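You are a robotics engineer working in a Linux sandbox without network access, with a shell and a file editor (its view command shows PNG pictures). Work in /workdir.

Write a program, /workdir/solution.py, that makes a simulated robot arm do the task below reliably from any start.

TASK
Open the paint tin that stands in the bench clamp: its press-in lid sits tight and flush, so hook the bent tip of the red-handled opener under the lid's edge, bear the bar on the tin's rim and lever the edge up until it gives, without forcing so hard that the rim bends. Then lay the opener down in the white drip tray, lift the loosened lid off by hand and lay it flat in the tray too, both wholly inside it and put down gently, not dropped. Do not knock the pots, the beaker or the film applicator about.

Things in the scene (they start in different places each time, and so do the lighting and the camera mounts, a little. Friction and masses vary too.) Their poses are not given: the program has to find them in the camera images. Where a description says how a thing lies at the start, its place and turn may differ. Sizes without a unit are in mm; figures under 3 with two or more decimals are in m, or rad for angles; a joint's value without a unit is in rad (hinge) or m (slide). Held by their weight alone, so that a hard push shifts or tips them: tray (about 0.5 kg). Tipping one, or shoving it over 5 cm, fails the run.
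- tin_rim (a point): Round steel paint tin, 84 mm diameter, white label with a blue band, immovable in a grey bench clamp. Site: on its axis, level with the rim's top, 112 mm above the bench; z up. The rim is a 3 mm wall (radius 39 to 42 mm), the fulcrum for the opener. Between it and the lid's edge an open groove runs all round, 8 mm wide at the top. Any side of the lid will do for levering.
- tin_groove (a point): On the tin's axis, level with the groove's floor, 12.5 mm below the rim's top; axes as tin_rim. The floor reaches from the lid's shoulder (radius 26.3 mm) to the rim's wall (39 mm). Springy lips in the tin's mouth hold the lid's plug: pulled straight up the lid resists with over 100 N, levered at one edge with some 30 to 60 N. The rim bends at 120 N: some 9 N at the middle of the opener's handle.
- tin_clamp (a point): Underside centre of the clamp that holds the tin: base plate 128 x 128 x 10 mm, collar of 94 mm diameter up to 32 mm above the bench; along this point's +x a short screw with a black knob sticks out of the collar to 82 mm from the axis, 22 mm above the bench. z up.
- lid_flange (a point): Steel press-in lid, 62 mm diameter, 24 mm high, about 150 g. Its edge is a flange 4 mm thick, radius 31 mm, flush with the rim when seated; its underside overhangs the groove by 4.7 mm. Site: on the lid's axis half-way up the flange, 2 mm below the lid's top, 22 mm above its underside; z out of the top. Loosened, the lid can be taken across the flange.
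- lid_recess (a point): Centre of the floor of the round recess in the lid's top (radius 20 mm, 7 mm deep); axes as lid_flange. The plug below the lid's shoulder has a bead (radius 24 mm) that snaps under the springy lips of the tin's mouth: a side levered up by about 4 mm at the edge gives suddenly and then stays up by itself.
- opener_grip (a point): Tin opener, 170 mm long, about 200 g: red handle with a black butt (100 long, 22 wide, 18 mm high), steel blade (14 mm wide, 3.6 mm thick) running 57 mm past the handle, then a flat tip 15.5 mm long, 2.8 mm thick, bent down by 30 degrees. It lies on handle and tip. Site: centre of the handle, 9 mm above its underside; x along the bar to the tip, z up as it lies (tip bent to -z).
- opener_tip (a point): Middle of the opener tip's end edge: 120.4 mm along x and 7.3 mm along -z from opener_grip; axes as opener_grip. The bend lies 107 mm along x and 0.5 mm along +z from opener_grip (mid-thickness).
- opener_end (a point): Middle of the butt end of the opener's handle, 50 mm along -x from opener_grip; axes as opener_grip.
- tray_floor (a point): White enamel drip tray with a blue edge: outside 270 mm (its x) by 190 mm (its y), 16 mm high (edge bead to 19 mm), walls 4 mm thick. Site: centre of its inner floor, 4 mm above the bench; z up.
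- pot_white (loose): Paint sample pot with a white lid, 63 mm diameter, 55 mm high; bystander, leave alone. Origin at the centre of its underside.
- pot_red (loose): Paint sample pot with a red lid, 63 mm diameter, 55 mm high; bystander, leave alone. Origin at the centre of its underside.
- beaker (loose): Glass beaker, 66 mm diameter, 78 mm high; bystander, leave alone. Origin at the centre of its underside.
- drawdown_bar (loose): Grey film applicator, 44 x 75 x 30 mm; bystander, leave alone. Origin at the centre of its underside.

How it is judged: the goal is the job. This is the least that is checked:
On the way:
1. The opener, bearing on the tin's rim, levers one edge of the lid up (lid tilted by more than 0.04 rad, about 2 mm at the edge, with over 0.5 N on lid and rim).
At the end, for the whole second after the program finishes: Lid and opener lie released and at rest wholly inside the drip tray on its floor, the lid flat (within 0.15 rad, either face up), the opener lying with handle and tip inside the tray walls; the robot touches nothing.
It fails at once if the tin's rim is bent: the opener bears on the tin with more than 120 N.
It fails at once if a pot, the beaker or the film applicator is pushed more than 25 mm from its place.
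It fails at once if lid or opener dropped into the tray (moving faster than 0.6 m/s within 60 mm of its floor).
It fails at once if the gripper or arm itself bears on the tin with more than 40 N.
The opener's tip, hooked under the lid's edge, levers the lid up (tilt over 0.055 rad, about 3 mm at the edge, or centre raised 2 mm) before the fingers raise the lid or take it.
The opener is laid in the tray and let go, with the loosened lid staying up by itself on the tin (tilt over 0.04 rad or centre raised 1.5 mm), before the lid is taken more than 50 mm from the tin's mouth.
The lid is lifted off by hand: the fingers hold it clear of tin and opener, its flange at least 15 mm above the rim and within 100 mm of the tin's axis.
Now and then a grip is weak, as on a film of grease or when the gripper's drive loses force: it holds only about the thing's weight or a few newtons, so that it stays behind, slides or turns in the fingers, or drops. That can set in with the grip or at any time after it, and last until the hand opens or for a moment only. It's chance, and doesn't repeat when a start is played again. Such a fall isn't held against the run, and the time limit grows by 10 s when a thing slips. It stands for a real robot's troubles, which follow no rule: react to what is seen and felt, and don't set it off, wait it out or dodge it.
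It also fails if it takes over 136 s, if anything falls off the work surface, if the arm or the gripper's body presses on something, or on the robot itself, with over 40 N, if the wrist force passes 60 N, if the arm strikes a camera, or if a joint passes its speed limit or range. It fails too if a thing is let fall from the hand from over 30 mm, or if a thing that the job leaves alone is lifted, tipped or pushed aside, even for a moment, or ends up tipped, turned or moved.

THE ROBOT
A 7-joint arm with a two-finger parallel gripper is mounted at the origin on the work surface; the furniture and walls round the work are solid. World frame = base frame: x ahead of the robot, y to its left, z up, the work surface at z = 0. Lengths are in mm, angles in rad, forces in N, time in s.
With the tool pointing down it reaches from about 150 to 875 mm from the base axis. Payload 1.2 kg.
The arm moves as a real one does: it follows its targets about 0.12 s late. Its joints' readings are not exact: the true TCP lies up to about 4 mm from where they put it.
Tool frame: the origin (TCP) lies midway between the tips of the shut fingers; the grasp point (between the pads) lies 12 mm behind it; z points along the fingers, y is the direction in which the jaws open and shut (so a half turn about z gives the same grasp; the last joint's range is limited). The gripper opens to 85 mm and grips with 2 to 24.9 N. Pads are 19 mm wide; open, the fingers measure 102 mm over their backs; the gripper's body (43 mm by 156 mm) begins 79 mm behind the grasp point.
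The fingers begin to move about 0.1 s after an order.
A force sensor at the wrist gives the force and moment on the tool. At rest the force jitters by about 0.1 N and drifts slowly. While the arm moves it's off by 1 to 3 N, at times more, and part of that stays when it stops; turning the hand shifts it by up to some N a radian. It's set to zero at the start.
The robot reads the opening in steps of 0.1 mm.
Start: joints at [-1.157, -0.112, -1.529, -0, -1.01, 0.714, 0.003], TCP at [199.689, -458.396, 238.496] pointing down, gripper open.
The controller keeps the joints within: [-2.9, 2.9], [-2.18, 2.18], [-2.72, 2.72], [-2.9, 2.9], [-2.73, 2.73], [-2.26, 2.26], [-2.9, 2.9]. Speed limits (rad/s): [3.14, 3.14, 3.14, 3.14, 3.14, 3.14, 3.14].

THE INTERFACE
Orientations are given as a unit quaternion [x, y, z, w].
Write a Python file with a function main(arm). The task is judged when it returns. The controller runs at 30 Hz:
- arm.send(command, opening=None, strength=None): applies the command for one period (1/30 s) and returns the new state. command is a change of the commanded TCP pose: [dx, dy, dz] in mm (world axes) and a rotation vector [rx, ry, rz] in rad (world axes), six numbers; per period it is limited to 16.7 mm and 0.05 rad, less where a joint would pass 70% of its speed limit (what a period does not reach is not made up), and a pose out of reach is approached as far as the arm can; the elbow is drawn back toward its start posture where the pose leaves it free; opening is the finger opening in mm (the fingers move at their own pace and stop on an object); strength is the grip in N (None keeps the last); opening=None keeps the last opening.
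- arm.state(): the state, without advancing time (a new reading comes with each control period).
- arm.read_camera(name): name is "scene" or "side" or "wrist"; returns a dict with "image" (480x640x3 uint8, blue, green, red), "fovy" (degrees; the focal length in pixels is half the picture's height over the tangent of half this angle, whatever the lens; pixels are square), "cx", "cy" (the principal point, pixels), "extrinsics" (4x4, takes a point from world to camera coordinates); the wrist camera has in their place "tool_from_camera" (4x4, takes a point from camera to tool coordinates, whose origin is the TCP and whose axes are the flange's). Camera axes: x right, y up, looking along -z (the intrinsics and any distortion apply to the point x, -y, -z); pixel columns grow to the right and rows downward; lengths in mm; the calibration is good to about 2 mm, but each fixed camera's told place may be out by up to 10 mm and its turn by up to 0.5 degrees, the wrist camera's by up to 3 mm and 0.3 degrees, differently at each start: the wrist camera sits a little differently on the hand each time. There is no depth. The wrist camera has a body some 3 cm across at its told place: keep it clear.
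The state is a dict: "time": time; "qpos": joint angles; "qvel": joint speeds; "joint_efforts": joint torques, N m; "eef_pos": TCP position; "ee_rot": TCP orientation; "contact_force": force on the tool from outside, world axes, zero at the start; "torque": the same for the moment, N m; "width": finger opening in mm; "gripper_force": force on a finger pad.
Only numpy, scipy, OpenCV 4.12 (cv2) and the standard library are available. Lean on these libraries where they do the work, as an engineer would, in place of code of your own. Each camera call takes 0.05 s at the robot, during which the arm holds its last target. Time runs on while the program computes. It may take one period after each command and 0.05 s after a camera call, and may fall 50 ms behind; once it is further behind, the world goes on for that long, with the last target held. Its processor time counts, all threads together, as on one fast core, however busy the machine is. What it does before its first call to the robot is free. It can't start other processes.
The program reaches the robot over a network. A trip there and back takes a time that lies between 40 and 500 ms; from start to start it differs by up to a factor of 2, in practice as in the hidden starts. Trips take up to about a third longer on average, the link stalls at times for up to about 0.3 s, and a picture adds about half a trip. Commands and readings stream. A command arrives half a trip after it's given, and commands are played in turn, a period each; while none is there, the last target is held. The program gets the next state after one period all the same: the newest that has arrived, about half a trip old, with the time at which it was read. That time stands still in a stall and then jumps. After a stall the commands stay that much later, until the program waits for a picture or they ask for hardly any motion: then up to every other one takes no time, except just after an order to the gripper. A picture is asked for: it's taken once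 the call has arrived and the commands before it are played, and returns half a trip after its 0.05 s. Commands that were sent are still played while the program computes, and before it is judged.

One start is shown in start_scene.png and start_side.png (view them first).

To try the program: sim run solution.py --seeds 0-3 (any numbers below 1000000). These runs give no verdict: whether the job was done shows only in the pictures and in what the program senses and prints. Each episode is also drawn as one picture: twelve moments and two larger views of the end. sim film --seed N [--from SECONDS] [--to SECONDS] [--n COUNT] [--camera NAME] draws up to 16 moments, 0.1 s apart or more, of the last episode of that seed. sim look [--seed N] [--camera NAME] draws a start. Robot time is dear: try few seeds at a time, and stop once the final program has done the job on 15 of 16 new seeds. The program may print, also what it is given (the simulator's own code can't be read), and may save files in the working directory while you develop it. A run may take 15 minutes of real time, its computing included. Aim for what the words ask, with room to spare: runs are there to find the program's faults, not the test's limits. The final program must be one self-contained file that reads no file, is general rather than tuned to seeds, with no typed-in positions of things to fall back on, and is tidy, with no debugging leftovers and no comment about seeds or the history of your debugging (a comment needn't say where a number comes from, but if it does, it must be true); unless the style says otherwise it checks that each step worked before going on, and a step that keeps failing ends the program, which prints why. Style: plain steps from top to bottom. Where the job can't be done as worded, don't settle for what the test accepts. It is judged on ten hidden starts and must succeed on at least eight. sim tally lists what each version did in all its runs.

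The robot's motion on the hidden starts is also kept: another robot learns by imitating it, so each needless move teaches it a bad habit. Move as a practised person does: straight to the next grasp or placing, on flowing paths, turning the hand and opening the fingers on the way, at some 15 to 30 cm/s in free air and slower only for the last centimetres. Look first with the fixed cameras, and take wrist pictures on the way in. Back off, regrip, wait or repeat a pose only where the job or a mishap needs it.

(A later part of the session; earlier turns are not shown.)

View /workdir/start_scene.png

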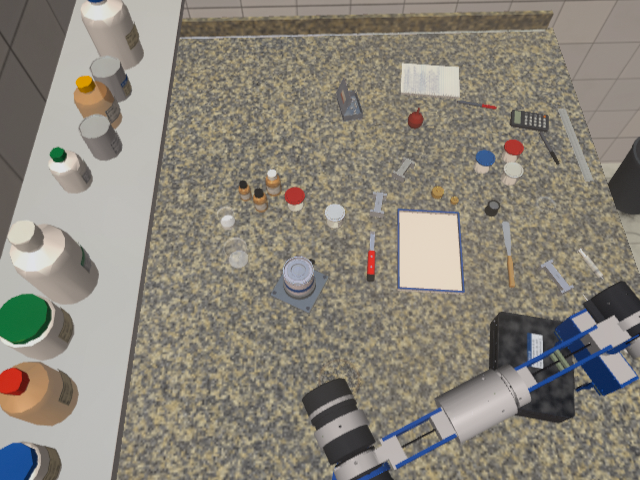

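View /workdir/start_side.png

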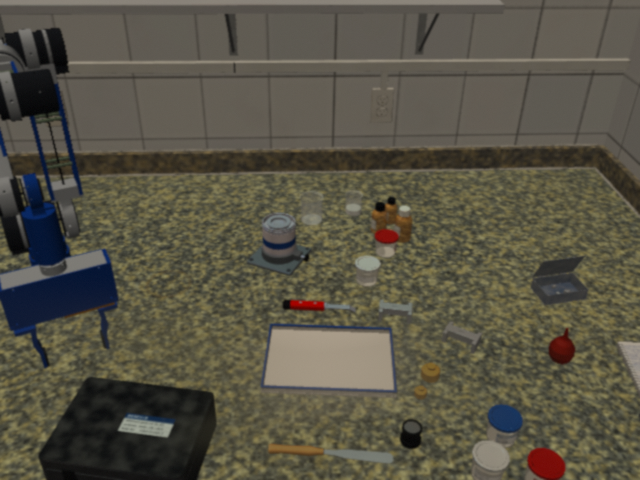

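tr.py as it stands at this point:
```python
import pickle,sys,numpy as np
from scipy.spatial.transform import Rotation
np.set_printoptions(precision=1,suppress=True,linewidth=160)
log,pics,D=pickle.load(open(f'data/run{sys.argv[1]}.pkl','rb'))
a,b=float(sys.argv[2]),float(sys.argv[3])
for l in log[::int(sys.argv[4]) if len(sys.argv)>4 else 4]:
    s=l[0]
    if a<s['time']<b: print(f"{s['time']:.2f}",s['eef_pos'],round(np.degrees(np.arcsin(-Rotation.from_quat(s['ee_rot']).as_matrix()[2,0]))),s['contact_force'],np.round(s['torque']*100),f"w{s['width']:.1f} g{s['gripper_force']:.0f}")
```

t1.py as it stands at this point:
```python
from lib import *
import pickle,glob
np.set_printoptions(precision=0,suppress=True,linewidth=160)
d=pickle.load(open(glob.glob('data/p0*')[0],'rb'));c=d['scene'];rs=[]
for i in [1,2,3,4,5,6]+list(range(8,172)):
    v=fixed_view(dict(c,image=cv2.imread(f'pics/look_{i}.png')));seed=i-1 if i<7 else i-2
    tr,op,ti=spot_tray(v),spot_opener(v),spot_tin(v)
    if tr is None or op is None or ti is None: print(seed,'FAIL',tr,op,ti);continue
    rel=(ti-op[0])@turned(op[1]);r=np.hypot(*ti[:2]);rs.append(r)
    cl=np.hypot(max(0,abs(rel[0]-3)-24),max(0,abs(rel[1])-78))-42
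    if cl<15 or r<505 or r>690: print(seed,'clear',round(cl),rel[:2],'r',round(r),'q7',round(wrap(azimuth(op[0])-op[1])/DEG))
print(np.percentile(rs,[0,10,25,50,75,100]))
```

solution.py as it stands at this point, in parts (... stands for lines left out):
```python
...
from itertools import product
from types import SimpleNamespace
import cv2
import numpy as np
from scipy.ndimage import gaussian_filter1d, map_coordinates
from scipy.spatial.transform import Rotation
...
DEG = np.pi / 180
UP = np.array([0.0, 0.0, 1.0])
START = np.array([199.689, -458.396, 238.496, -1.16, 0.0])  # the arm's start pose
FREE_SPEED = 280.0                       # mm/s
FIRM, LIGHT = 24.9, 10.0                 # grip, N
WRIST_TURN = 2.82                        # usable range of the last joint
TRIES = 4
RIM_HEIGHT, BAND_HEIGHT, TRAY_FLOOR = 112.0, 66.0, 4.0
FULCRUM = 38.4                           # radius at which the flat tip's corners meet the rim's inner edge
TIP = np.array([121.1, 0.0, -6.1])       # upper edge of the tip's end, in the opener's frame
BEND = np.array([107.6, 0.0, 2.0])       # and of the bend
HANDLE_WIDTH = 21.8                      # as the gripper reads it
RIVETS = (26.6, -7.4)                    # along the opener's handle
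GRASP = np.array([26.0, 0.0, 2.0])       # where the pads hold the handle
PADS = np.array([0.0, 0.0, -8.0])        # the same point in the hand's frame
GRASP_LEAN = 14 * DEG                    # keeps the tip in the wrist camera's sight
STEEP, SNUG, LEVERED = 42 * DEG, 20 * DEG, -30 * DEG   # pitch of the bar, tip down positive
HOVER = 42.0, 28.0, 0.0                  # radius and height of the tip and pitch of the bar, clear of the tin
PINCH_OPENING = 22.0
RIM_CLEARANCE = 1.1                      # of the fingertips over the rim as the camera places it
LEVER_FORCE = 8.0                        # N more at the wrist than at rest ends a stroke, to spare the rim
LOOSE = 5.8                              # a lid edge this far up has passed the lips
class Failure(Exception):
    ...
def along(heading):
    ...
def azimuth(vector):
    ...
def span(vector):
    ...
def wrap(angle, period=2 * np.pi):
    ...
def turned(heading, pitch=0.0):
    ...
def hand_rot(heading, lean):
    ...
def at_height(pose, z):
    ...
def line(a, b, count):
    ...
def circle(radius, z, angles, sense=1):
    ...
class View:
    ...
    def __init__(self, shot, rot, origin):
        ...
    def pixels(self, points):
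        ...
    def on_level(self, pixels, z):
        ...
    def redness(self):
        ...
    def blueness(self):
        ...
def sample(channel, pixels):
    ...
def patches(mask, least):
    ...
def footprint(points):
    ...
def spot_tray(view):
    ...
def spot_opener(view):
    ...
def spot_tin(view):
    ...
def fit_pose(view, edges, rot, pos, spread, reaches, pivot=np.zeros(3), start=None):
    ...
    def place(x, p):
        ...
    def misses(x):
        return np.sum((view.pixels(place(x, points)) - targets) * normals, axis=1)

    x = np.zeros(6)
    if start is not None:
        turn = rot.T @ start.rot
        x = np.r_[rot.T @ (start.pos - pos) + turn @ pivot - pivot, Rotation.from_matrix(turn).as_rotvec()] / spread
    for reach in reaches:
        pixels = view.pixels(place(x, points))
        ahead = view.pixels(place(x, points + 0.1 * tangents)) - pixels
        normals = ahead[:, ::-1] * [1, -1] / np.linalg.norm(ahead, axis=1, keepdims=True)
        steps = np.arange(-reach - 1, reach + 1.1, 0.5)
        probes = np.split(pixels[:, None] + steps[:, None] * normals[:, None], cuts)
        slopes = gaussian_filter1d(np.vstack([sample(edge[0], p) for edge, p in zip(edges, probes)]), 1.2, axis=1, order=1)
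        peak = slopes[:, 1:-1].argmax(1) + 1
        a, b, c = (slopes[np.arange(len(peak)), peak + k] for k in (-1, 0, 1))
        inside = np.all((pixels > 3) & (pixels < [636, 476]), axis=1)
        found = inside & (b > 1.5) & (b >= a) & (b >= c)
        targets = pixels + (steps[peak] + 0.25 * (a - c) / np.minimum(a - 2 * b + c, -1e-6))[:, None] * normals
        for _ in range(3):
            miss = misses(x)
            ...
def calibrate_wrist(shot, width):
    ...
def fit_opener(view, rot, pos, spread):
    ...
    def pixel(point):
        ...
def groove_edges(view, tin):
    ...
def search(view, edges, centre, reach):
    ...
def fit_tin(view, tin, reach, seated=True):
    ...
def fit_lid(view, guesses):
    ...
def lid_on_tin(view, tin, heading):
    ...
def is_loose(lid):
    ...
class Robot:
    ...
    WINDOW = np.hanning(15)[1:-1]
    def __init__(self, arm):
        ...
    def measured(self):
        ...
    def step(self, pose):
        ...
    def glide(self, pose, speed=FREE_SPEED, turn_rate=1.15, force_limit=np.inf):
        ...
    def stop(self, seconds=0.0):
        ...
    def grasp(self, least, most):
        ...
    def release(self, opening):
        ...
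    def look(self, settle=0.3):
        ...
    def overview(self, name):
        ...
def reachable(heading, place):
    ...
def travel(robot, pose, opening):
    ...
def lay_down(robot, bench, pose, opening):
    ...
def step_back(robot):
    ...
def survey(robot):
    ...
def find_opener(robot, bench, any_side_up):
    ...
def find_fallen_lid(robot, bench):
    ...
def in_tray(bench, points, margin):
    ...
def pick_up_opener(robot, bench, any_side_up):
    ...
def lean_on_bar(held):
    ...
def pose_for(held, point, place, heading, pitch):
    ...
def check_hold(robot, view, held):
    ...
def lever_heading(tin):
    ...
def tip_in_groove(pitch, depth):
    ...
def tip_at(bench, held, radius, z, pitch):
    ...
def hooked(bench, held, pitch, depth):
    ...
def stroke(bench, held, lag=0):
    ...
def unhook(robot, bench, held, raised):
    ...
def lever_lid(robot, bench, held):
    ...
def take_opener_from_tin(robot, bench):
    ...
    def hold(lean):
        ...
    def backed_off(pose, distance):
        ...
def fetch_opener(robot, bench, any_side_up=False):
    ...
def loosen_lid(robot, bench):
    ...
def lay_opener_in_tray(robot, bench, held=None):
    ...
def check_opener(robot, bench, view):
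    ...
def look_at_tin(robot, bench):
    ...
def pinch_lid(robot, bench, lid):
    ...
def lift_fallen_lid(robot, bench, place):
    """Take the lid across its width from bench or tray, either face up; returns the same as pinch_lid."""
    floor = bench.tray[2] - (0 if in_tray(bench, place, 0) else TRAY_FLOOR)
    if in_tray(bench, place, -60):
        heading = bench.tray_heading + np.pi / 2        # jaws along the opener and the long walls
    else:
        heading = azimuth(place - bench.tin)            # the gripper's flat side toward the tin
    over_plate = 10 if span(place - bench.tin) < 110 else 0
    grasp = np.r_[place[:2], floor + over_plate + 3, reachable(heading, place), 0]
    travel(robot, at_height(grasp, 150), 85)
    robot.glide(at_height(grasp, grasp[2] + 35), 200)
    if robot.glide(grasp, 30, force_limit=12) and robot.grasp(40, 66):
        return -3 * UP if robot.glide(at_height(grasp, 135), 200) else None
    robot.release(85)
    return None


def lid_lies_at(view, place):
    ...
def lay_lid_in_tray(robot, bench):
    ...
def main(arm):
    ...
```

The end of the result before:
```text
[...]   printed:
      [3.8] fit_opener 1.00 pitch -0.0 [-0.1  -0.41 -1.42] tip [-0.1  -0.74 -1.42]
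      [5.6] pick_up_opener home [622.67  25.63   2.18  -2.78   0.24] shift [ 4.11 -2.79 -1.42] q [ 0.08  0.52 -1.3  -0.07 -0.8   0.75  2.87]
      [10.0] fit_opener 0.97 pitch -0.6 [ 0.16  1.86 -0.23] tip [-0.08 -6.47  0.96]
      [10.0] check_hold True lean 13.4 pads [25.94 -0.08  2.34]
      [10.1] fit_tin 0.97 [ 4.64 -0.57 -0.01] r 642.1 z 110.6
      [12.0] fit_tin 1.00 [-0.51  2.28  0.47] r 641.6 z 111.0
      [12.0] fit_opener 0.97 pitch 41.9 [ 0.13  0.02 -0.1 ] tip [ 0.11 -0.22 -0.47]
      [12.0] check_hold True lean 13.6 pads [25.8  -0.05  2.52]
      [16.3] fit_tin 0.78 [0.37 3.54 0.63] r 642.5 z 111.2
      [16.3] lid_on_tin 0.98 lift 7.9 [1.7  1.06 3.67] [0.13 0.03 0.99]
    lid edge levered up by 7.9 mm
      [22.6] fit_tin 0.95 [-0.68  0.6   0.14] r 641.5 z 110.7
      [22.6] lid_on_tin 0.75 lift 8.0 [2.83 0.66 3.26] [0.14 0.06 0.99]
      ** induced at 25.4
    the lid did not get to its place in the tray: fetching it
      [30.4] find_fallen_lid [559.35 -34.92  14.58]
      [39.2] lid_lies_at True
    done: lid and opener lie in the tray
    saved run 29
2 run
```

```bash
cd /workdir; python3 tr.py 30 5 8.5 5; python3 tr.py 30 26 45 9; python3 tr.py 29 5.5 6.5 10
```

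```bash
cd /workdir; ls -t pics | head -3
```

```text
5.04 [638.2 -80.1  33.8] 14 [-1.7 -0.2  0.4] [ 2. -3. -1.] w38.0 g0
5.19 [637.6 -78.9  16.6] 14 [-1.7 -0.6  0.4] [ 2. -6. -0.] w38.0 g0
5.40 [637.2 -76.7   4.2] 14 [-1.3 -0.3  0.2] [ 3. -6. -0.] w38.0 g0
5.58 [637.4 -75.5   2.8] 14 [-1.3 -0.2  0.2] [ 2. -6. -0.] w31.8 g0
5.72 [637.4 -75.3   2.7] 14 [-1.7  0.3  1.7] [ 9.  1. -1.] w23.8 g22
5.90 [637.4 -75.3   2.7] 14 [-1.7 -0.1  2.3] [-2.  4.  1.] w23.8 g22
6.05 [637.4 -75.5   2.7] 14 [-1.4  0.7  3.1] [16.  3. -3.] w23.8 g22
6.23 [637.4 -75.9   2.7] 14 [-1.3  1.2  4.2] [20.  4. -5.] w23.8 g22
6.41 [637.2 -78.6   2.6] 14 [-1.2  0.2  7.4] [-0. 12. -7.] w23.8 g23
6.58 [636.7 -79.7   2.6] 14 [-1.2 -0.6  7.3] [-16.  11.  -4.] w23.8 g23
6.67 [636.6 -79.8   2.6] 14 [-1.2 -0.3  7.5] [-14.  12.  -5.] w23.8 g23
6.89 [636.6 -78.8   0.3] 14 [-1.   0.1  3.7] [-11.   7.   2.] w31.7 g2
7.06 [636.6 -78.7   0.4] 14 [-1.1 -0.2  2.1] [-0. -3. -0.] w32.0 g1
7.19 [636.7 -78.3   0.4] 14 [-0.4 -0.8  2.7] [-16. -22.   6.] w32.0 g1
7.39 [633.8 -76.5   0.9] 14 [-1.1 -0.4  0.4] [ 2. -7.  0.] w32.0 g0
7.58 [634.9 -78.8   1.8] 14 [-1.2 -0.   0.4] [ 2. -7.  0.] w31.5 g0
7.72 [635.8 -78.6   2.1] 14 [-1.3 -0.8  0.1] [-8. -4.  1.] w21.8 g25
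7.78 [635.9 -78.5   2.1] 14 [-1.7 -0.4 -0.1] [-1. -3. -1.] w21.8 g25
8.08 [636.5 -77.9   2.1] 14 [-1.7 -0.4 -0.2] [-5. -5.  1.] w21.8 g25
8.22 [636.6 -77.3   2.1] 14 [-1.4 -0.5 -0.2] [-3. -7.  1.] w21.8 g25
8.36 [636.6 -76.8   2.6] 14 [-0.8 -0.2 -1.9] [  3. -17.  -1.] w21.8 g25
26.15 [597.2  76.  112. ] 0 [-0.4 -0.3 -0.2] [ 1.  1. -0.] w22.0 g0
26.47 [596.2  78.5 111.2] 0 [-0.8  1.3  1.3] [18.  6.  0.] w11.7 g25
26.77 [596.4  78.5 111.1] 0 [-1.3  0.3  2.1] [ 0. 16. -0.] w11.7 g25
27.07 [596.4  78.3 111.1] 0 [-1.1  1.2  1.6] [18. 15. -0.] w11.7 g25
27.37 [594.3  77.7 115.4] 0 [-0.   0.4 -2.9] [4. 3. 0.] w11.6 g25
27.68 [591.4  66.  151.2] 0 [ 0.4  1.3 -1.7] [ 9.  5. -0.] w11.6 g25
27.98 [567.4   5.4 157.7] 0 [ 0.8 -0.  -2. ] [-11.   0.   0.] w11.6 g25
28.23 [540.4 -54.6 149.2] 0 [-0.1 -1.3 -0.3] [-3.  1.  0.] w15.3 g0
28.57 [ 506.5 -127.8  106.6] 0 [ 0.3 -0.4 -0.6] [2. 1. 0.] w20.6 g0
28.86 [ 482.2 -185.1   68.1] 0 [-1.2 -1.5  0.1] [-7.  5. -0.] w9.6 g0
29.14 [ 478.4 -186.2   30. ] 0 [-0.5 -0.1 -0.3] [-1.  2.  1.] w0.5 g0
29.47 [ 478.6 -185.7   21.3] 0 [-0.3 -0.2  0. ] [-0.  1.  0.] w0.5 g0
29.77 [ 478.5 -185.7   21. ] 0 [-0.2 -0.2  0.2] [-0.  2. -0.] w21.2 g0
30.07 [ 476.9 -185.2   34.8] 0 [-0.1 -0.  -1.1] [-2. -4.  1.] w21.8 g0
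30.36 [ 478.6 -185.9  109. ] 0 [-0.8  0.1  0.4] [-1.  1.  0.] w32.7 g0
30.68 [ 436.3 -228.5  155.5] 0 [0.2 0.7 0.7] [-0.  1. -0.] w73.5 g0
30.98 [ 376.4 -287.9  177. ] 0 [-0.2 -0.2  0.5] [1. 1. 0.] w84.6 g0
31.21 [ 330.7 -329.   190.7] 0 [-0.4  0.2  0.8] [ 2.  1. -0.] w84.6 g0
31.57 [ 260.2 -399.2  219.1] 0 [-1.5  0.6  0.8] [1. 1. 0.] w84.6 g0
31.82 [ 211.4 -446.1  235.7] 0 [-0.8 -0.5 -0.9] [-3.  2. -0.] w84.6 g0
32.77 [ 199.9 -458.3  238.5] 0 [-0.4 -0.1 -0.1] [ 1.  0. -0.] w84.6 g0
32.92 [ 199.9 -458.3  238.5] 0 [-0.3 -0.1  0.1] [ 1.  1. -0.] w84.6 g0
33.37 [ 216.7 -438.2  234.2] 0 [ 0.3 -0.7  0.3] [-7. -5. -0.] w84.6 g0
33.65 [ 244.7 -396.5  224.6] 0 [-0.2  0.1  0.3] [1. 3. 0.] w84.6 g0
33.96 [ 280.4 -345.7  213. ] 0 [-0.5  0.3  1.1] [ 2.  1. -0.] w84.6 g0
34.26 [ 314.3 -296.8  201.7] 0 [-0.4  0.8  0.7] [ 4.  1. -0.] w84.6 g0
34.55 [ 346.7 -248.8  190.6] 0 [-1.1  1.5  1.5] [ 5.  3. -0.] w84.6 g0
34.87 [ 382.3 -197.   180.2] 0 [-1.4  1.3  0.9] [ 5.  3. -0.] w84.6 g0
35.08 [ 406.2 -161.5  171.4] 0 [-0.6  1.7 -0. ] [ 4.  3. -1.] w84.6 g0
35.46 [ 445.5 -100.4  153.6] 0 [-0.4  1.1 -0.9] [ 6.  4. -1.] w84.6 g0
35.71 [464.4 -79.8 128.2] 0 [-1.7  0.7  0.6] [ 6.  2. -1.] w84.6 g0
36.06 [462.4 -78.7  57.3] 0 [-1.8  0.3 -0.6] [ 5.  5. -1.] w84.6 g0
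36.36 [462.6 -79.1  30.5] 0 [-1.1  1.3 -0.2] [ 4.  4. -1.] w84.6 g0
36.66 [462.7 -79.2  21.5] 0 [-1.7  1.2 -0. ] [ 3.  4. -1.] w84.6 g0
36.97 [462.5 -79.2  12. ] 0 [-1.2  0.9  0.1] [ 4.  5. -1.] w84.6 g0
37.23 [462.4 -79.2   4.2] 0 [-1.2  0.9  0.4] [ 4.  5. -2.] w84.6 g0
37.53 [462.5 -79.2   1.3] 0 [-1.4  0.8 -0.1] [ 4.  5. -1.] w78.4 g0
37.87 [463.2 -79.3   2.8] 0 [-2.4  1.  13. ] [ 8. 20. -0.] w52.2 g30
38.12 [463.2 -79.3   2.8] 0 [-2.5  1.2 12.4] [ 7. 18. -0.] w52.2 g30
38.47 [460.7 -78.9   3.6] 0 [-0.2  1.4 -2.4] [ 3. -5. -1.] w52.1 g26
38.76 [461.9 -79.5  53.4] 0 [-1.1  1.3 -2.1] [ 5.  5. -1.] w52.1 g26
39.07 [462.9 -79.7 115.4] 0 [-1.2  1.  -1.6] [ 5.  5. -0.] w52.1 g26
39.35 [464.6 -85.5 136.9] 0 [-1.3  1.1 -1.7] [ 5.  5. -1.] w51.5 g25
39.66 [468.3 -97.2 137.2] 0 [-1.2  1.2 -1.8] [ 6.  4. -1.] w51.5 g25
39.93 [ 472.3 -108.   137.2] 0 [-1.5  1.9 -1.2] [ 5.  2. -1.] w51.5 g25
40.27 [ 477.5 -121.4  130.3] 0 [-0.2  1.1 -0.8] [ 5.  2. -0.] w51.5 g25
40.57 [ 483.4 -133.4  118.3] 0 [ 0.3  0.7 -1.7] [ 5.  0. -1.] w51.5 g25
40.86 [ 488.6 -145.2  105.3] 0 [ 0.5  0.4 -1.6] [ 3.  0. -1.] w51.5 g25
41.14 [ 493.  -156.6   91.9] 0 [-0.1  0.8 -1.4] [ 2.  0. -0.] w51.5 g25
41.47 [ 497.1 -169.3   75.4] 0 [-0.6  0.3 -1.2] [ 1. -0.  0.] w51.5 g25
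41.77 [ 500.  -180.2   61. ] 0 [ 0.1  0.2 -2.1] [0. 1. 0.] w51.5 g25
42.07 [ 505.8 -190.8   34.9] 0 [-0.2 -1.2 -2.1] [-7.  2. -0.] w52.0 g10
42.37 [ 502.8 -187.3    9.5] 0 [-1.2  0.   3.5] [ 3. 31. -0.] w52.0 g10
42.66 [ 503.3 -187.5    9.5] 0 [-1.8  0.6  7.3] [12. 50.  0.] w52.0 g10
42.96 [ 503.3 -187.2    6.1] 0 [-0.4 -0.  -0.2] [-0.  1. -0.] w62.1 g0
43.26 [ 499.4 -186.    30.3] 0 [-0.1 -0.1 -0.9] [-1.  1.  0.] w62.2 g0
5.78 [623.6  25.    2.7] 14 [1.5 0.6 1.4] [  3. -23.  -4.] w22.5 g24
6.08 [623.6  25.    2.6] 14 [2.2 0.5 2.6] [ -2. -33.  -3.] w22.5 g24
6.43 [618.9  25.4  30.2] 15 [ 1.4  1.4 -3.2] [ 11. -31.  -6.] w22.5 g24
```

```text
film_34_50.png
film_34_27.png
film_32_27.png
```

```bash
cd /workdir; python3 - <<'E'
s=open('solution.py').read()
s=s.replace('''    over_plate = 10 if''','''    heading += np.pi * round((bench.tray_heading - np.pi / 2 - heading) / np.pi)    # of the two like grasps, the one with less to turn
    over_plate = 10 if''')
open('solution.py','w').write(s)
E
python3 -m pyflakes solution.py 2>&1 | head; awk 'length>140' solution.py; sed -n 1,40p solution.py; sed -n '/^class Robot/,$p' solution.py | sed -n '/^def reachable/,/^def tip_in_groove/p'
```

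```bash
cd /workdir; sed -n '/^# -.* the lid/,$p' solution.py
```

```text
    if not (robot.gap and robot.glide(cruise) and robot.glide(at_height(pose, pose[2] + 45)) and robot.glide(at_height(pose, pose[2] + 12), 160)):
    fits = [fit_pose(view, outline, np.eye(3), search(view, outline, place + z * UP, 15), [1, 1, 2, 0.02, 0.02, 1e-6], (4, 2)) for z in (22, 3)]
"""Open the paint tin with the opener, then lay opener and lid in the drip tray.

Lengths are in mm, angles in rad. A hand pose is (x, y, z, heading, lean): the wrist camera is on the
side the heading points to, and a positive lean points the fingers that way too.
"""
from itertools import product
from types import SimpleNamespace

import cv2
import numpy as np
from scipy.ndimage import gaussian_filter1d, map_coordinates
from scipy.spatial.transform import Rotation

cv2.setNumThreads(1)
DEG = np.pi / 180
UP = np.array([0.0, 0.0, 1.0])

START = np.array([199.689, -458.396, 238.496, -1.16, 0.0])  # the arm's start pose
FREE_SPEED = 280.0                       # mm/s
FIRM, LIGHT = 24.9, 10.0                 # grip, N
WRIST_TURN = 2.82                        # usable range of the last joint
TRIES = 4

RIM_HEIGHT, BAND_HEIGHT, TRAY_FLOOR = 112.0, 66.0, 4.0
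FULCRUM = 38.4                           # radius at which the flat tip's corners meet the rim's inner edge
TIP = np.array([121.1, 0.0, -6.1])       # upper edge of the tip's end, in the opener's frame
BEND = np.array([107.6, 0.0, 2.0])       # and of the bend
HANDLE_WIDTH = 21.8                      # as the gripper reads it
RIVETS = (26.6, -7.4)                    # along the opener's handle
GRASP = np.array([26.0, 0.0, 2.0])       # where the pads hold the handle
PADS = np.array([0.0, 0.0, -8.0])        # the same point in the hand's frame
GRASP_LEAN = 14 * DEG                    # keeps the tip in the wrist camera's sight
STEEP, SNUG, LEVERED = 42 * DEG, 20 * DEG, -30 * DEG   # pitch of the bar, tip down positive
HOVER = 42.0, 28.0, 0.0                  # radius and height of the tip and pitch of the bar, clear of the tin
PINCH_OPENING = 22.0
RIM_CLEARANCE = 1.1                      # of the fingertips over the rim as the camera places it
LEVER_FORCE = 8.0                        # N more at the wrist than at rest ends a stroke, to spare the rim
LOOSE = 5.8                              # a lid edge this far up has passed the lips


def reachable(heading, place):
    """The heading nearest to the wanted one that the last joint allows at this place."""
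    return azimuth(place) + np.clip(wrap(heading - azimuth(place)), -WRIST_TURN, WRIST_TURN)


def travel(robot, pose, opening):
    """Take the empty hand to a pose, rising first if it is low among the things."""
    if robot.pose[2] < 120:
        robot.glide(at_height(robot.pose, 135))
    robot.opening = opening
    robot.glide(pose)


def lay_down(robot, bench, pose, opening):
    """Carry the held thing to a pose, staying high until past the tin, lower it and let go; True if it was held until then."""
    way = np.linspace(robot.pose, pose, 21)[7:]
    last_near_tin = np.flatnonzero(span(way[:, :3] - bench.tin) < 150).max(initial=0)
    cruise = at_height(way[last_near_tin], max(robot.pose[2], 135))
    if not (robot.gap and robot.glide(cruise) and robot.glide(at_height(pose, pose[2] + 45)) and robot.glide(at_height(pose, pose[2] + 12), 160)):
        return False
    robot.strength = LIGHT      # a thing that has shifted then yields in the fingers as it touches down
    robot.glide(pose, 50)
    robot.stop(0.1)
    held = robot.gap is not None
    robot.release(opening)
    return held


def step_back(robot):
    """Clear the scene camera's sight of the bench and return its picture."""
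    travel(robot, START, 85)
    robot.stop(0.3)
    return robot.overview("scene")


# ---------------------------------------------------------------- finding the things

def survey(robot):
    """Find tin, tray and opener with the fixed cameras."""
    tin = tray = opener = None
    views = []
    for name in ("scene", "side"):
        views.append(robot.overview(name))
        tin = spot_tin(views[-1]) if tin is None else tin
        tray, opener = tray or spot_tray(views[-1]), opener or spot_opener(views[-1])
        if tin is not None and tray and opener:
            return SimpleNamespace(tin=tin, tray=tray[0], tray_heading=tray[1], opener=opener, first_view=views[0], shift=None, seated=True)
    missing = [name for name, thing in (("tin", tin), ("tray", tray), ("opener", opener)) if thing is None]
    raise Failure("the fixed cameras do not show the " + " or the ".join(missing))


def find_opener(robot, bench, any_side_up):
    """Look at the opener from above the place where it is expected; returns its pose."""
    if robot.lost_at:
        place, heading = robot.lost_at
        bench.opener, robot.lost_at = (place - GRASP[0] * along(heading), heading), None
    for _ in range(TRIES):
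        centre, heading = bench.opener
        travel(robot, np.r_[(centre - 5 * along(heading))[:2], 125, reachable(heading, centre), GRASP_LEAN], 85)
        view = robot.look()
        seen = spot_opener(view)
        if seen and abs(wrap(seen[1] - robot.pose[3])) < 30 * DEG:
            opener = fit_opener(view, turned(seen[1]), seen[0], [5, 5, 4, 0.005, 0.005, 0.05])
            if opener.share > 0.7:
                return opener
            if any_side_up and span(seen[0] - centre) < 20:
                return SimpleNamespace(rot=turned(seen[1]), pos=seen[0] + TRAY_FLOOR * UP)
        bench.opener = seen or spot_opener(step_back(robot))
        if not bench.opener:
            raise Failure("the opener is nowhere to be seen")
    raise Failure("the opener does not lie flat and right side up")


def find_fallen_lid(robot, bench):
    """The middle of the steel-coloured disc that was not in the first picture, or None."""
    view, first = step_back(robot), bench.first_view
    changed = np.linalg.norm(cv2.GaussianBlur(view.image - first.image, (3, 3), 0), axis=2) > 14
    steel = abs(view.blueness() - sample(cv2.blur(first.blueness(), (9, 9)), first.pixels(bench.tin - bench.shift)[None])) < 0.08
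    disc = cv2.getStructuringElement(cv2.MORPH_ELLIPSE, (21, 21)).astype(np.float32)
    score = cv2.filter2D((changed & steel).astype(np.float32), -1, disc / disc.sum())
    pixels = np.argwhere(score > 0.6)[:, ::-1]
    places = view.on_level(pixels, 16) + bench.shift
    from_tin = np.linalg.norm(pixels - view.pixels(bench.tin - bench.shift), axis=1)
    weights = score[pixels[:, 1], pixels[:, 0]] * ((from_tin > 12) & (span(places) < 850) & (places[:, 0] > 250))
    if not weights.any():
        return None
    return places[(weights > 0.9 * weights.max()) & (span(places - places[weights.argmax()]) < 30)].mean(0)


def in_tray(bench, points, margin):
    return np.all(np.abs((points - bench.tray) @ turned(bench.tray_heading))[..., :2] < np.array([131, 91]) - margin)


# ---------------------------------------------------------------- the opener

def pick_up_opener(robot, bench, any_side_up):
    """Grasp the handle where it lies; returns the opener's pose in the hand."""
    for _ in range(TRIES):
        opener = find_opener(robot, bench, any_side_up)
        if bench.shift is None:
            # Tin and tray share the error that the fixed camera made about the opener.
            bench.shift = opener.pos - bench.opener[0]
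            bench.tin, bench.tray = bench.tin + bench.shift, bench.tray + bench.shift
        heading = reachable(azimuth(opener.rot[:, 0]), opener.pos)
        pads = opener.rot @ GRASP + opener.pos

        # Where the gripper's body would meet the tin, come down to one side; the closing fingers draw the handle over.
        ahead, beside, _ = (bench.tin - pads) @ turned(heading)
        past_body = max(0, abs(ahead + 23) - 24)
        aside = np.clip(78 + np.sqrt(50 ** 2 - past_body ** 2) - abs(beside), 0, 22) if past_body < 50 else 0
        pads = pads - np.sign(beside) * aside * along(heading + np.pi / 2)
        bench.opener = pads - turned(heading) @ GRASP, heading

        fingertips = pads + 8 * np.sin(GRASP_LEAN) * along(heading)
        grasp = np.r_[fingertips[:2], opener.pos[2] - 7.7 + 9.5 * np.sin(GRASP_LEAN), heading, GRASP_LEAN]
        robot.opening = 38 + 2 * aside
        robot.glide(at_height(grasp, grasp[2] + 45), 220)
        robot.glide(at_height(grasp, grasp[2] + 15), 160)
        robot.glide(grasp, 70)
        out_of_range = wrap(azimuth(opener.rot[:, 0]) - heading)
        if robot.grasp(15, 28) and abs(out_of_range) > 2 * DEG and robot.gap > HANDLE_WIDTH + 0.7:
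            # The last joint could not follow the handle, which sits askew: turn it on the bench and take it squarely.
            robot.glide(grasp - [0, 0, 0, np.sign(out_of_range) * (robot.gap - HANDLE_WIDTH) / 14, 0])
            robot.stop()
            robot.release(32)
            robot.glide(grasp)
            robot.grasp(15, 28)
        if robot.gap:
            hand, bench.picked_at = hand_rot(heading, GRASP_LEAN), grasp
            return SimpleNamespace(rot=hand.T @ turned(heading), pos=hand.T @ (bench.opener[0] - grasp[:3]))
        robot.release(60)
    raise Failure("the fingers keep missing the opener's handle")


def lean_on_bar(held):
    return np.arctan2(held.rot[2, 0], -held.rot[0, 0])


def pose_for(held, point, place, heading, pitch):
    """The hand pose that brings a point of the held opener to a place, with the bar at this heading and pitch."""
    lean = lean_on_bar(held) - pitch
    return np.r_[place - hand_rot(heading, lean) @ (held.rot @ point + held.pos), heading, lean]


def check_hold(robot, view, held):
    """Update the opener's pose in the hand from a picture; True if it still sits well enough to lever with."""
    rot, pos = robot.measured()
    fit = fit_opener(view, rot @ held.rot, rot @ held.pos + pos, [2, 1, 0.7, 0.01, 0.04, 0.02])
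    if not robot.gap or fit.share < 0.65:
        return False
    held.rot, held.pos = rot.T @ fit.rot, rot.T @ (fit.pos - pos)
    slid = (PADS - held.pos) @ held.rot - GRASP
    return abs(lean_on_bar(held) - GRASP_LEAN) < 7 * DEG and abs(slid[0]) < 8 and abs(slid[2]) < 5.5


def lever_heading(tin):
    """Straight out from the base, where the arm is most exact, or turned as far as keeps it from folding up."""
    behind, least = 320, 255        # the wrist's distance from the tin at the end of the stroke, and from the base
    return azimuth(tin) + np.arccos(min(1, (span(tin) ** 2 + behind ** 2 - least ** 2) / (2 * span(tin) * behind)))


def tip_in_groove(pitch, depth):
```

```text
# ---------------------------------------------------------------- the lid

def look_at_tin(robot, bench):
    """Come over the levered side of the tin; returns the lid's pose, or None if it is not in the tin's mouth."""
    above = np.r_[bench.tin - 22 * along(bench.heading) + 45 * UP, bench.heading - np.pi / 2, 0]
    if robot.pose[2] < 120:
        robot.glide(at_height(robot.pose, max(robot.pose[2], 45)), 200)
    robot.opening = PINCH_OPENING
    share = 1 - 170 / max(span(bench.tin - robot.pose[:3]), 170)
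    robot.glide(at_height(robot.pose + min(share, 0.5) * (above - robot.pose), 150))
    robot.glide(above)
    view = robot.look(0.4)
    tin = fit_tin(view, bench.tin, 6, seated=False)
    if tin.share > 0.4:
        bench.tin = np.r_[tin.pos[:2], (tin.pos[2] + bench.tin[2]) / 2]
    lid = lid_on_tin(view, bench.tin, bench.heading)
    return lid if lid.share > 0.5 else None


def pinch_lid(robot, bench, lid):
    """Lift the lid by its raised side, one finger in the recess and one outside the flange.

    The fingers are too thick for the groove, and only there does the flange stand well above the rim.
    Returns the way from the fingertips to the middle of the lid's underside (ahead, left, up), or None.
    """
    downhill = azimuth(lid.rot[:, 2]) if span(lid.rot[:, 2]) > 0.04 else bench.heading
    heading = reachable(robot.pose[3] + wrap(downhill - np.pi / 2 - robot.pose[3], np.pi), lid.pos)
    ring = lid.pos - 24.3 * along(downhill) + 24.3 * span(lid.rot[:, 2]) * UP
    grasp = np.r_[ring[:2], bench.tin[2] + RIM_CLEARANCE, heading, 0]
    robot.glide(at_height(grasp, grasp[2] + 16), 110)
    robot.glide(grasp, 40)
    if robot.grasp(8, 17):
        grasp[:2] = robot.measured()[1][:2]     # the tin has drawn the hand into line
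        if robot.glide(at_height(grasp, grasp[2] + 10), 35, force_limit=25) and robot.glide(at_height(grasp, grasp[2] + 44), 150):
            return 24.3 * along(downhill - heading) - (24 - (ring[2] - grasp[2])) * UP
    robot.release(PINCH_OPENING)
    robot.glide(at_height(grasp, grasp[2] + 44), 150)
    return None


def lift_fallen_lid(robot, bench, place):
    """Take the lid across its width from bench or tray, either face up; returns the same as pinch_lid."""
    floor = bench.tray[2] - (0 if in_tray(bench, place, 0) else TRAY_FLOOR)
    if in_tray(bench, place, -60):
        heading = bench.tray_heading + np.pi / 2        # jaws along the opener and the long walls
    else:
        heading = azimuth(place - bench.tin)            # the gripper's flat side toward the tin
    heading += np.pi * round((bench.tray_heading - np.pi / 2 - heading) / np.pi)    # of the two like grasps, the one with less to turn
    over_plate = 10 if span(place - bench.tin) < 110 else 0
    grasp = np.r_[place[:2], floor + over_plate + 3, reachable(heading, place), 0]
    travel(robot, at_height(grasp, 150), 85)
    robot.glide(at_height(grasp, grasp[2] + 35), 200)
    if robot.glide(grasp, 30, force_limit=12) and robot.grasp(40, 66):
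        return -3 * UP if robot.glide(at_height(grasp, 135), 200) else None
    robot.release(85)
    return None


def lid_lies_at(view, place):
    """Whether the picture shows the round outline of a lid lying flat, either face up, at about this place on the tray's floor."""
    outline = [(view.grey, *circle(30.8, 0, np.arange(60) * 6 * DEG, -1))]
    fits = [fit_pose(view, outline, np.eye(3), search(view, outline, place + z * UP, 15), [1, 1, 2, 0.02, 0.02, 1e-6], (4, 2)) for z in (22, 3)]
    return max(fit.share for fit in fits) > 0.55


def lay_lid_in_tray(robot, bench):
    """Lift the lid off and lay it beside the opener. Returns a wrist picture of it there, or None if it is tight again."""
    place = bench.tray + turned(bench.tray_heading) @ [0, 30, 0]
    heading = bench.tray_heading - np.pi / 2
    on_tin = True
    for _ in range(TRIES + 1):
        lid = look_at_tin(robot, bench) if on_tin else None
        if lid is None:
            fallen = find_fallen_lid(robot, bench)
            if fallen is None and not on_tin:
                on_tin = True
                continue
            if fallen is None:
                raise Failure("the lid is neither in the tin's mouth nor to be seen on the bench")
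            hold = lift_fallen_lid(robot, bench, fallen)
        elif lid.lift < 3.5:
            return None
        else:
            hold = pinch_lid(robot, bench, lid)
        if hold is not None and lay_down(robot, bench, np.r_[place - turned(heading) @ hold + 0.5 * UP, heading, 0], robot.gap + 10):
            robot.glide(at_height(robot.pose, 130), 220)
            view = robot.look(0.1)
            if lid_lies_at(view, place):
                return view
        print("the lid did not get to its place in the tray: fetching it")
        on_tin = lid is not None and (hold is None or bool(robot.lost_at) and span(robot.lost_at[0] - bench.tin) < 60)
        robot.lost_at = None
    raise Failure("the lid keeps getting away")


def main(arm):
    robot = Robot(arm)
    try:
        bench = survey(robot)
        for _ in range(2):
            held = loosen_lid(robot, bench)
            lay_opener_in_tray(robot, bench, held)
            view = lay_lid_in_tray(robot, bench)
            if view:
                break
            print("the lid has sunk back into the tin")
        else:
            raise Failure("the lid does not stay up")
        check_opener(robot, bench, view)
        print("done: lid and opener lie in the tray")
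    except Failure as reason:
        robot.stop()
        print("stopped:", reason)
```

```bash
cd /workdir; python3 - <<'E'
s=open('solution.py').read()
s=s.replace('''    if not (robot.gap and robot.glide(cruise) and robot.glide(at_height(pose, pose[2] + 45)) and robot.glide(at_height(pose, pose[2] + 12), 160)):
''','''    above, close = at_height(pose, pose[2] + 45), at_height(pose, pose[2] + 12)
    if not (robot.gap and robot.glide(cruise) and robot.glide(above) and robot.glide(close, 160)):
''')
s=s.replace('''    fits = [fit_pose(view, outline, np.eye(3), search(view, outline, place + z * UP, 15), [1, 1, 2, 0.02, 0.02, 1e-6], (4, 2)) for z in (22, 3)]
    return max(fit.share for fit in fits) > 0.55
''','''    guesses = [search(view, outline, place + flange_height * UP, 15) for flange_height in (22, 3)]
    return any(fit_pose(view, outline, np.eye(3), guess, [1, 1, 2, 0.02, 0.02, 1e-6], (4, 2)).share > 0.55 for guess in guesses)
''')
s=s.replace('''        for _ in range(2):
            held = loosen''','''        for _ in range(3):
            held = loosen''')
s=s.replace('''            return SimpleNamespace(tin=tin, tray=tray[0], tray_heading=tray[1], opener=opener, first_view=views[0], shift=None, seated=True)
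''','''            return SimpleNamespace(
                tin=tin, tray=tray[0], tray_heading=tray[1], opener=opener, first_view=views[0],
                shift=None,         # the fixed camera's error, known once the wrist camera has seen the opener
                picked_at=None,     # the hand's pose when it last picked the opener up
                heading=None,       # of the bar while levering
                drift=None,         # the arm's extra error with the bar steep
                seated=True)        # until the opener has been under the lid
''')
open('solution.py','w').write(s)
E
python3 - <<'E'
from solution import *
import pickle,glob
d=pickle.load(open(glob.glob('data/p0*')[0],'rb'));c=d['scene'];bad=0
for i in [1,2,3,4,5,6]+list(range(8,172)):
    r=Robot(SimpleNamespace(read_camera=lambda n:dict(c,image=cv2.imread(f'pics/look_{i}.png'))));v=r.overview('scene')
    if spot_tray(v) is None or spot_opener(v) is None or spot_tin(v) is None: bad+=1;print(i)
print('starts with a thing not spotted:',bad)
E
sim run solution.py --seeds 1000-1003
```

```text
starts with a thing not spotted: 0
seed 1000: ran (33.46 s, 0.05 s of it while the program computed)
  peaks (forces smoothed over 0.04 s; joint_speed as a share of its limit): {'wrist_N': 7.0, 'joint_speed': 0.52}
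  printed:
    lid edge levered up by 8.0 mm
    done: lid and opener lie in the tray
seed 1001: ran (29.9 s, 0.06 s of it while the program computed)
  peaks (forces smoothed over 0.04 s; joint_speed as a share of its limit): {'wrist_N': 3.1, 'joint_speed': 0.54}
  printed:
    lid edge levered up by 7.6 mm
    done: lid and opener lie in the tray
seed 1002: ran (27.65 s, 0.05 s of it while the program computed)
  peaks (forces smoothed over 0.04 s; joint_speed as a share of its limit): {'wrist_N': 2.93, 'joint_speed': 0.49}
  printed:
    lid edge levered up by 7.8 mm
    done: lid and opener lie in the tray
seed 1003: ran (29.09 s, 0.05 s of it while the program computed)
  peaks (forces smoothed over 0.04 s; joint_speed as a share of its limit): {'wrist_N': 3.62, 'joint_speed': 0.53}
  printed:
    lid edge levered up by 7.6 mm
    done: lid and opener lie in the tray
seed 1000 drawn, picture: /workdir/pics/film_38_1000.png
seed 1001 drawn, picture: /workdir/pics/film_38_1001.png
seed 1002 drawn, picture: /workdir/pics/film_38_1002.png
seed 1003 drawn, picture: /workdir/pics/film_38_1003.png
4 run
```

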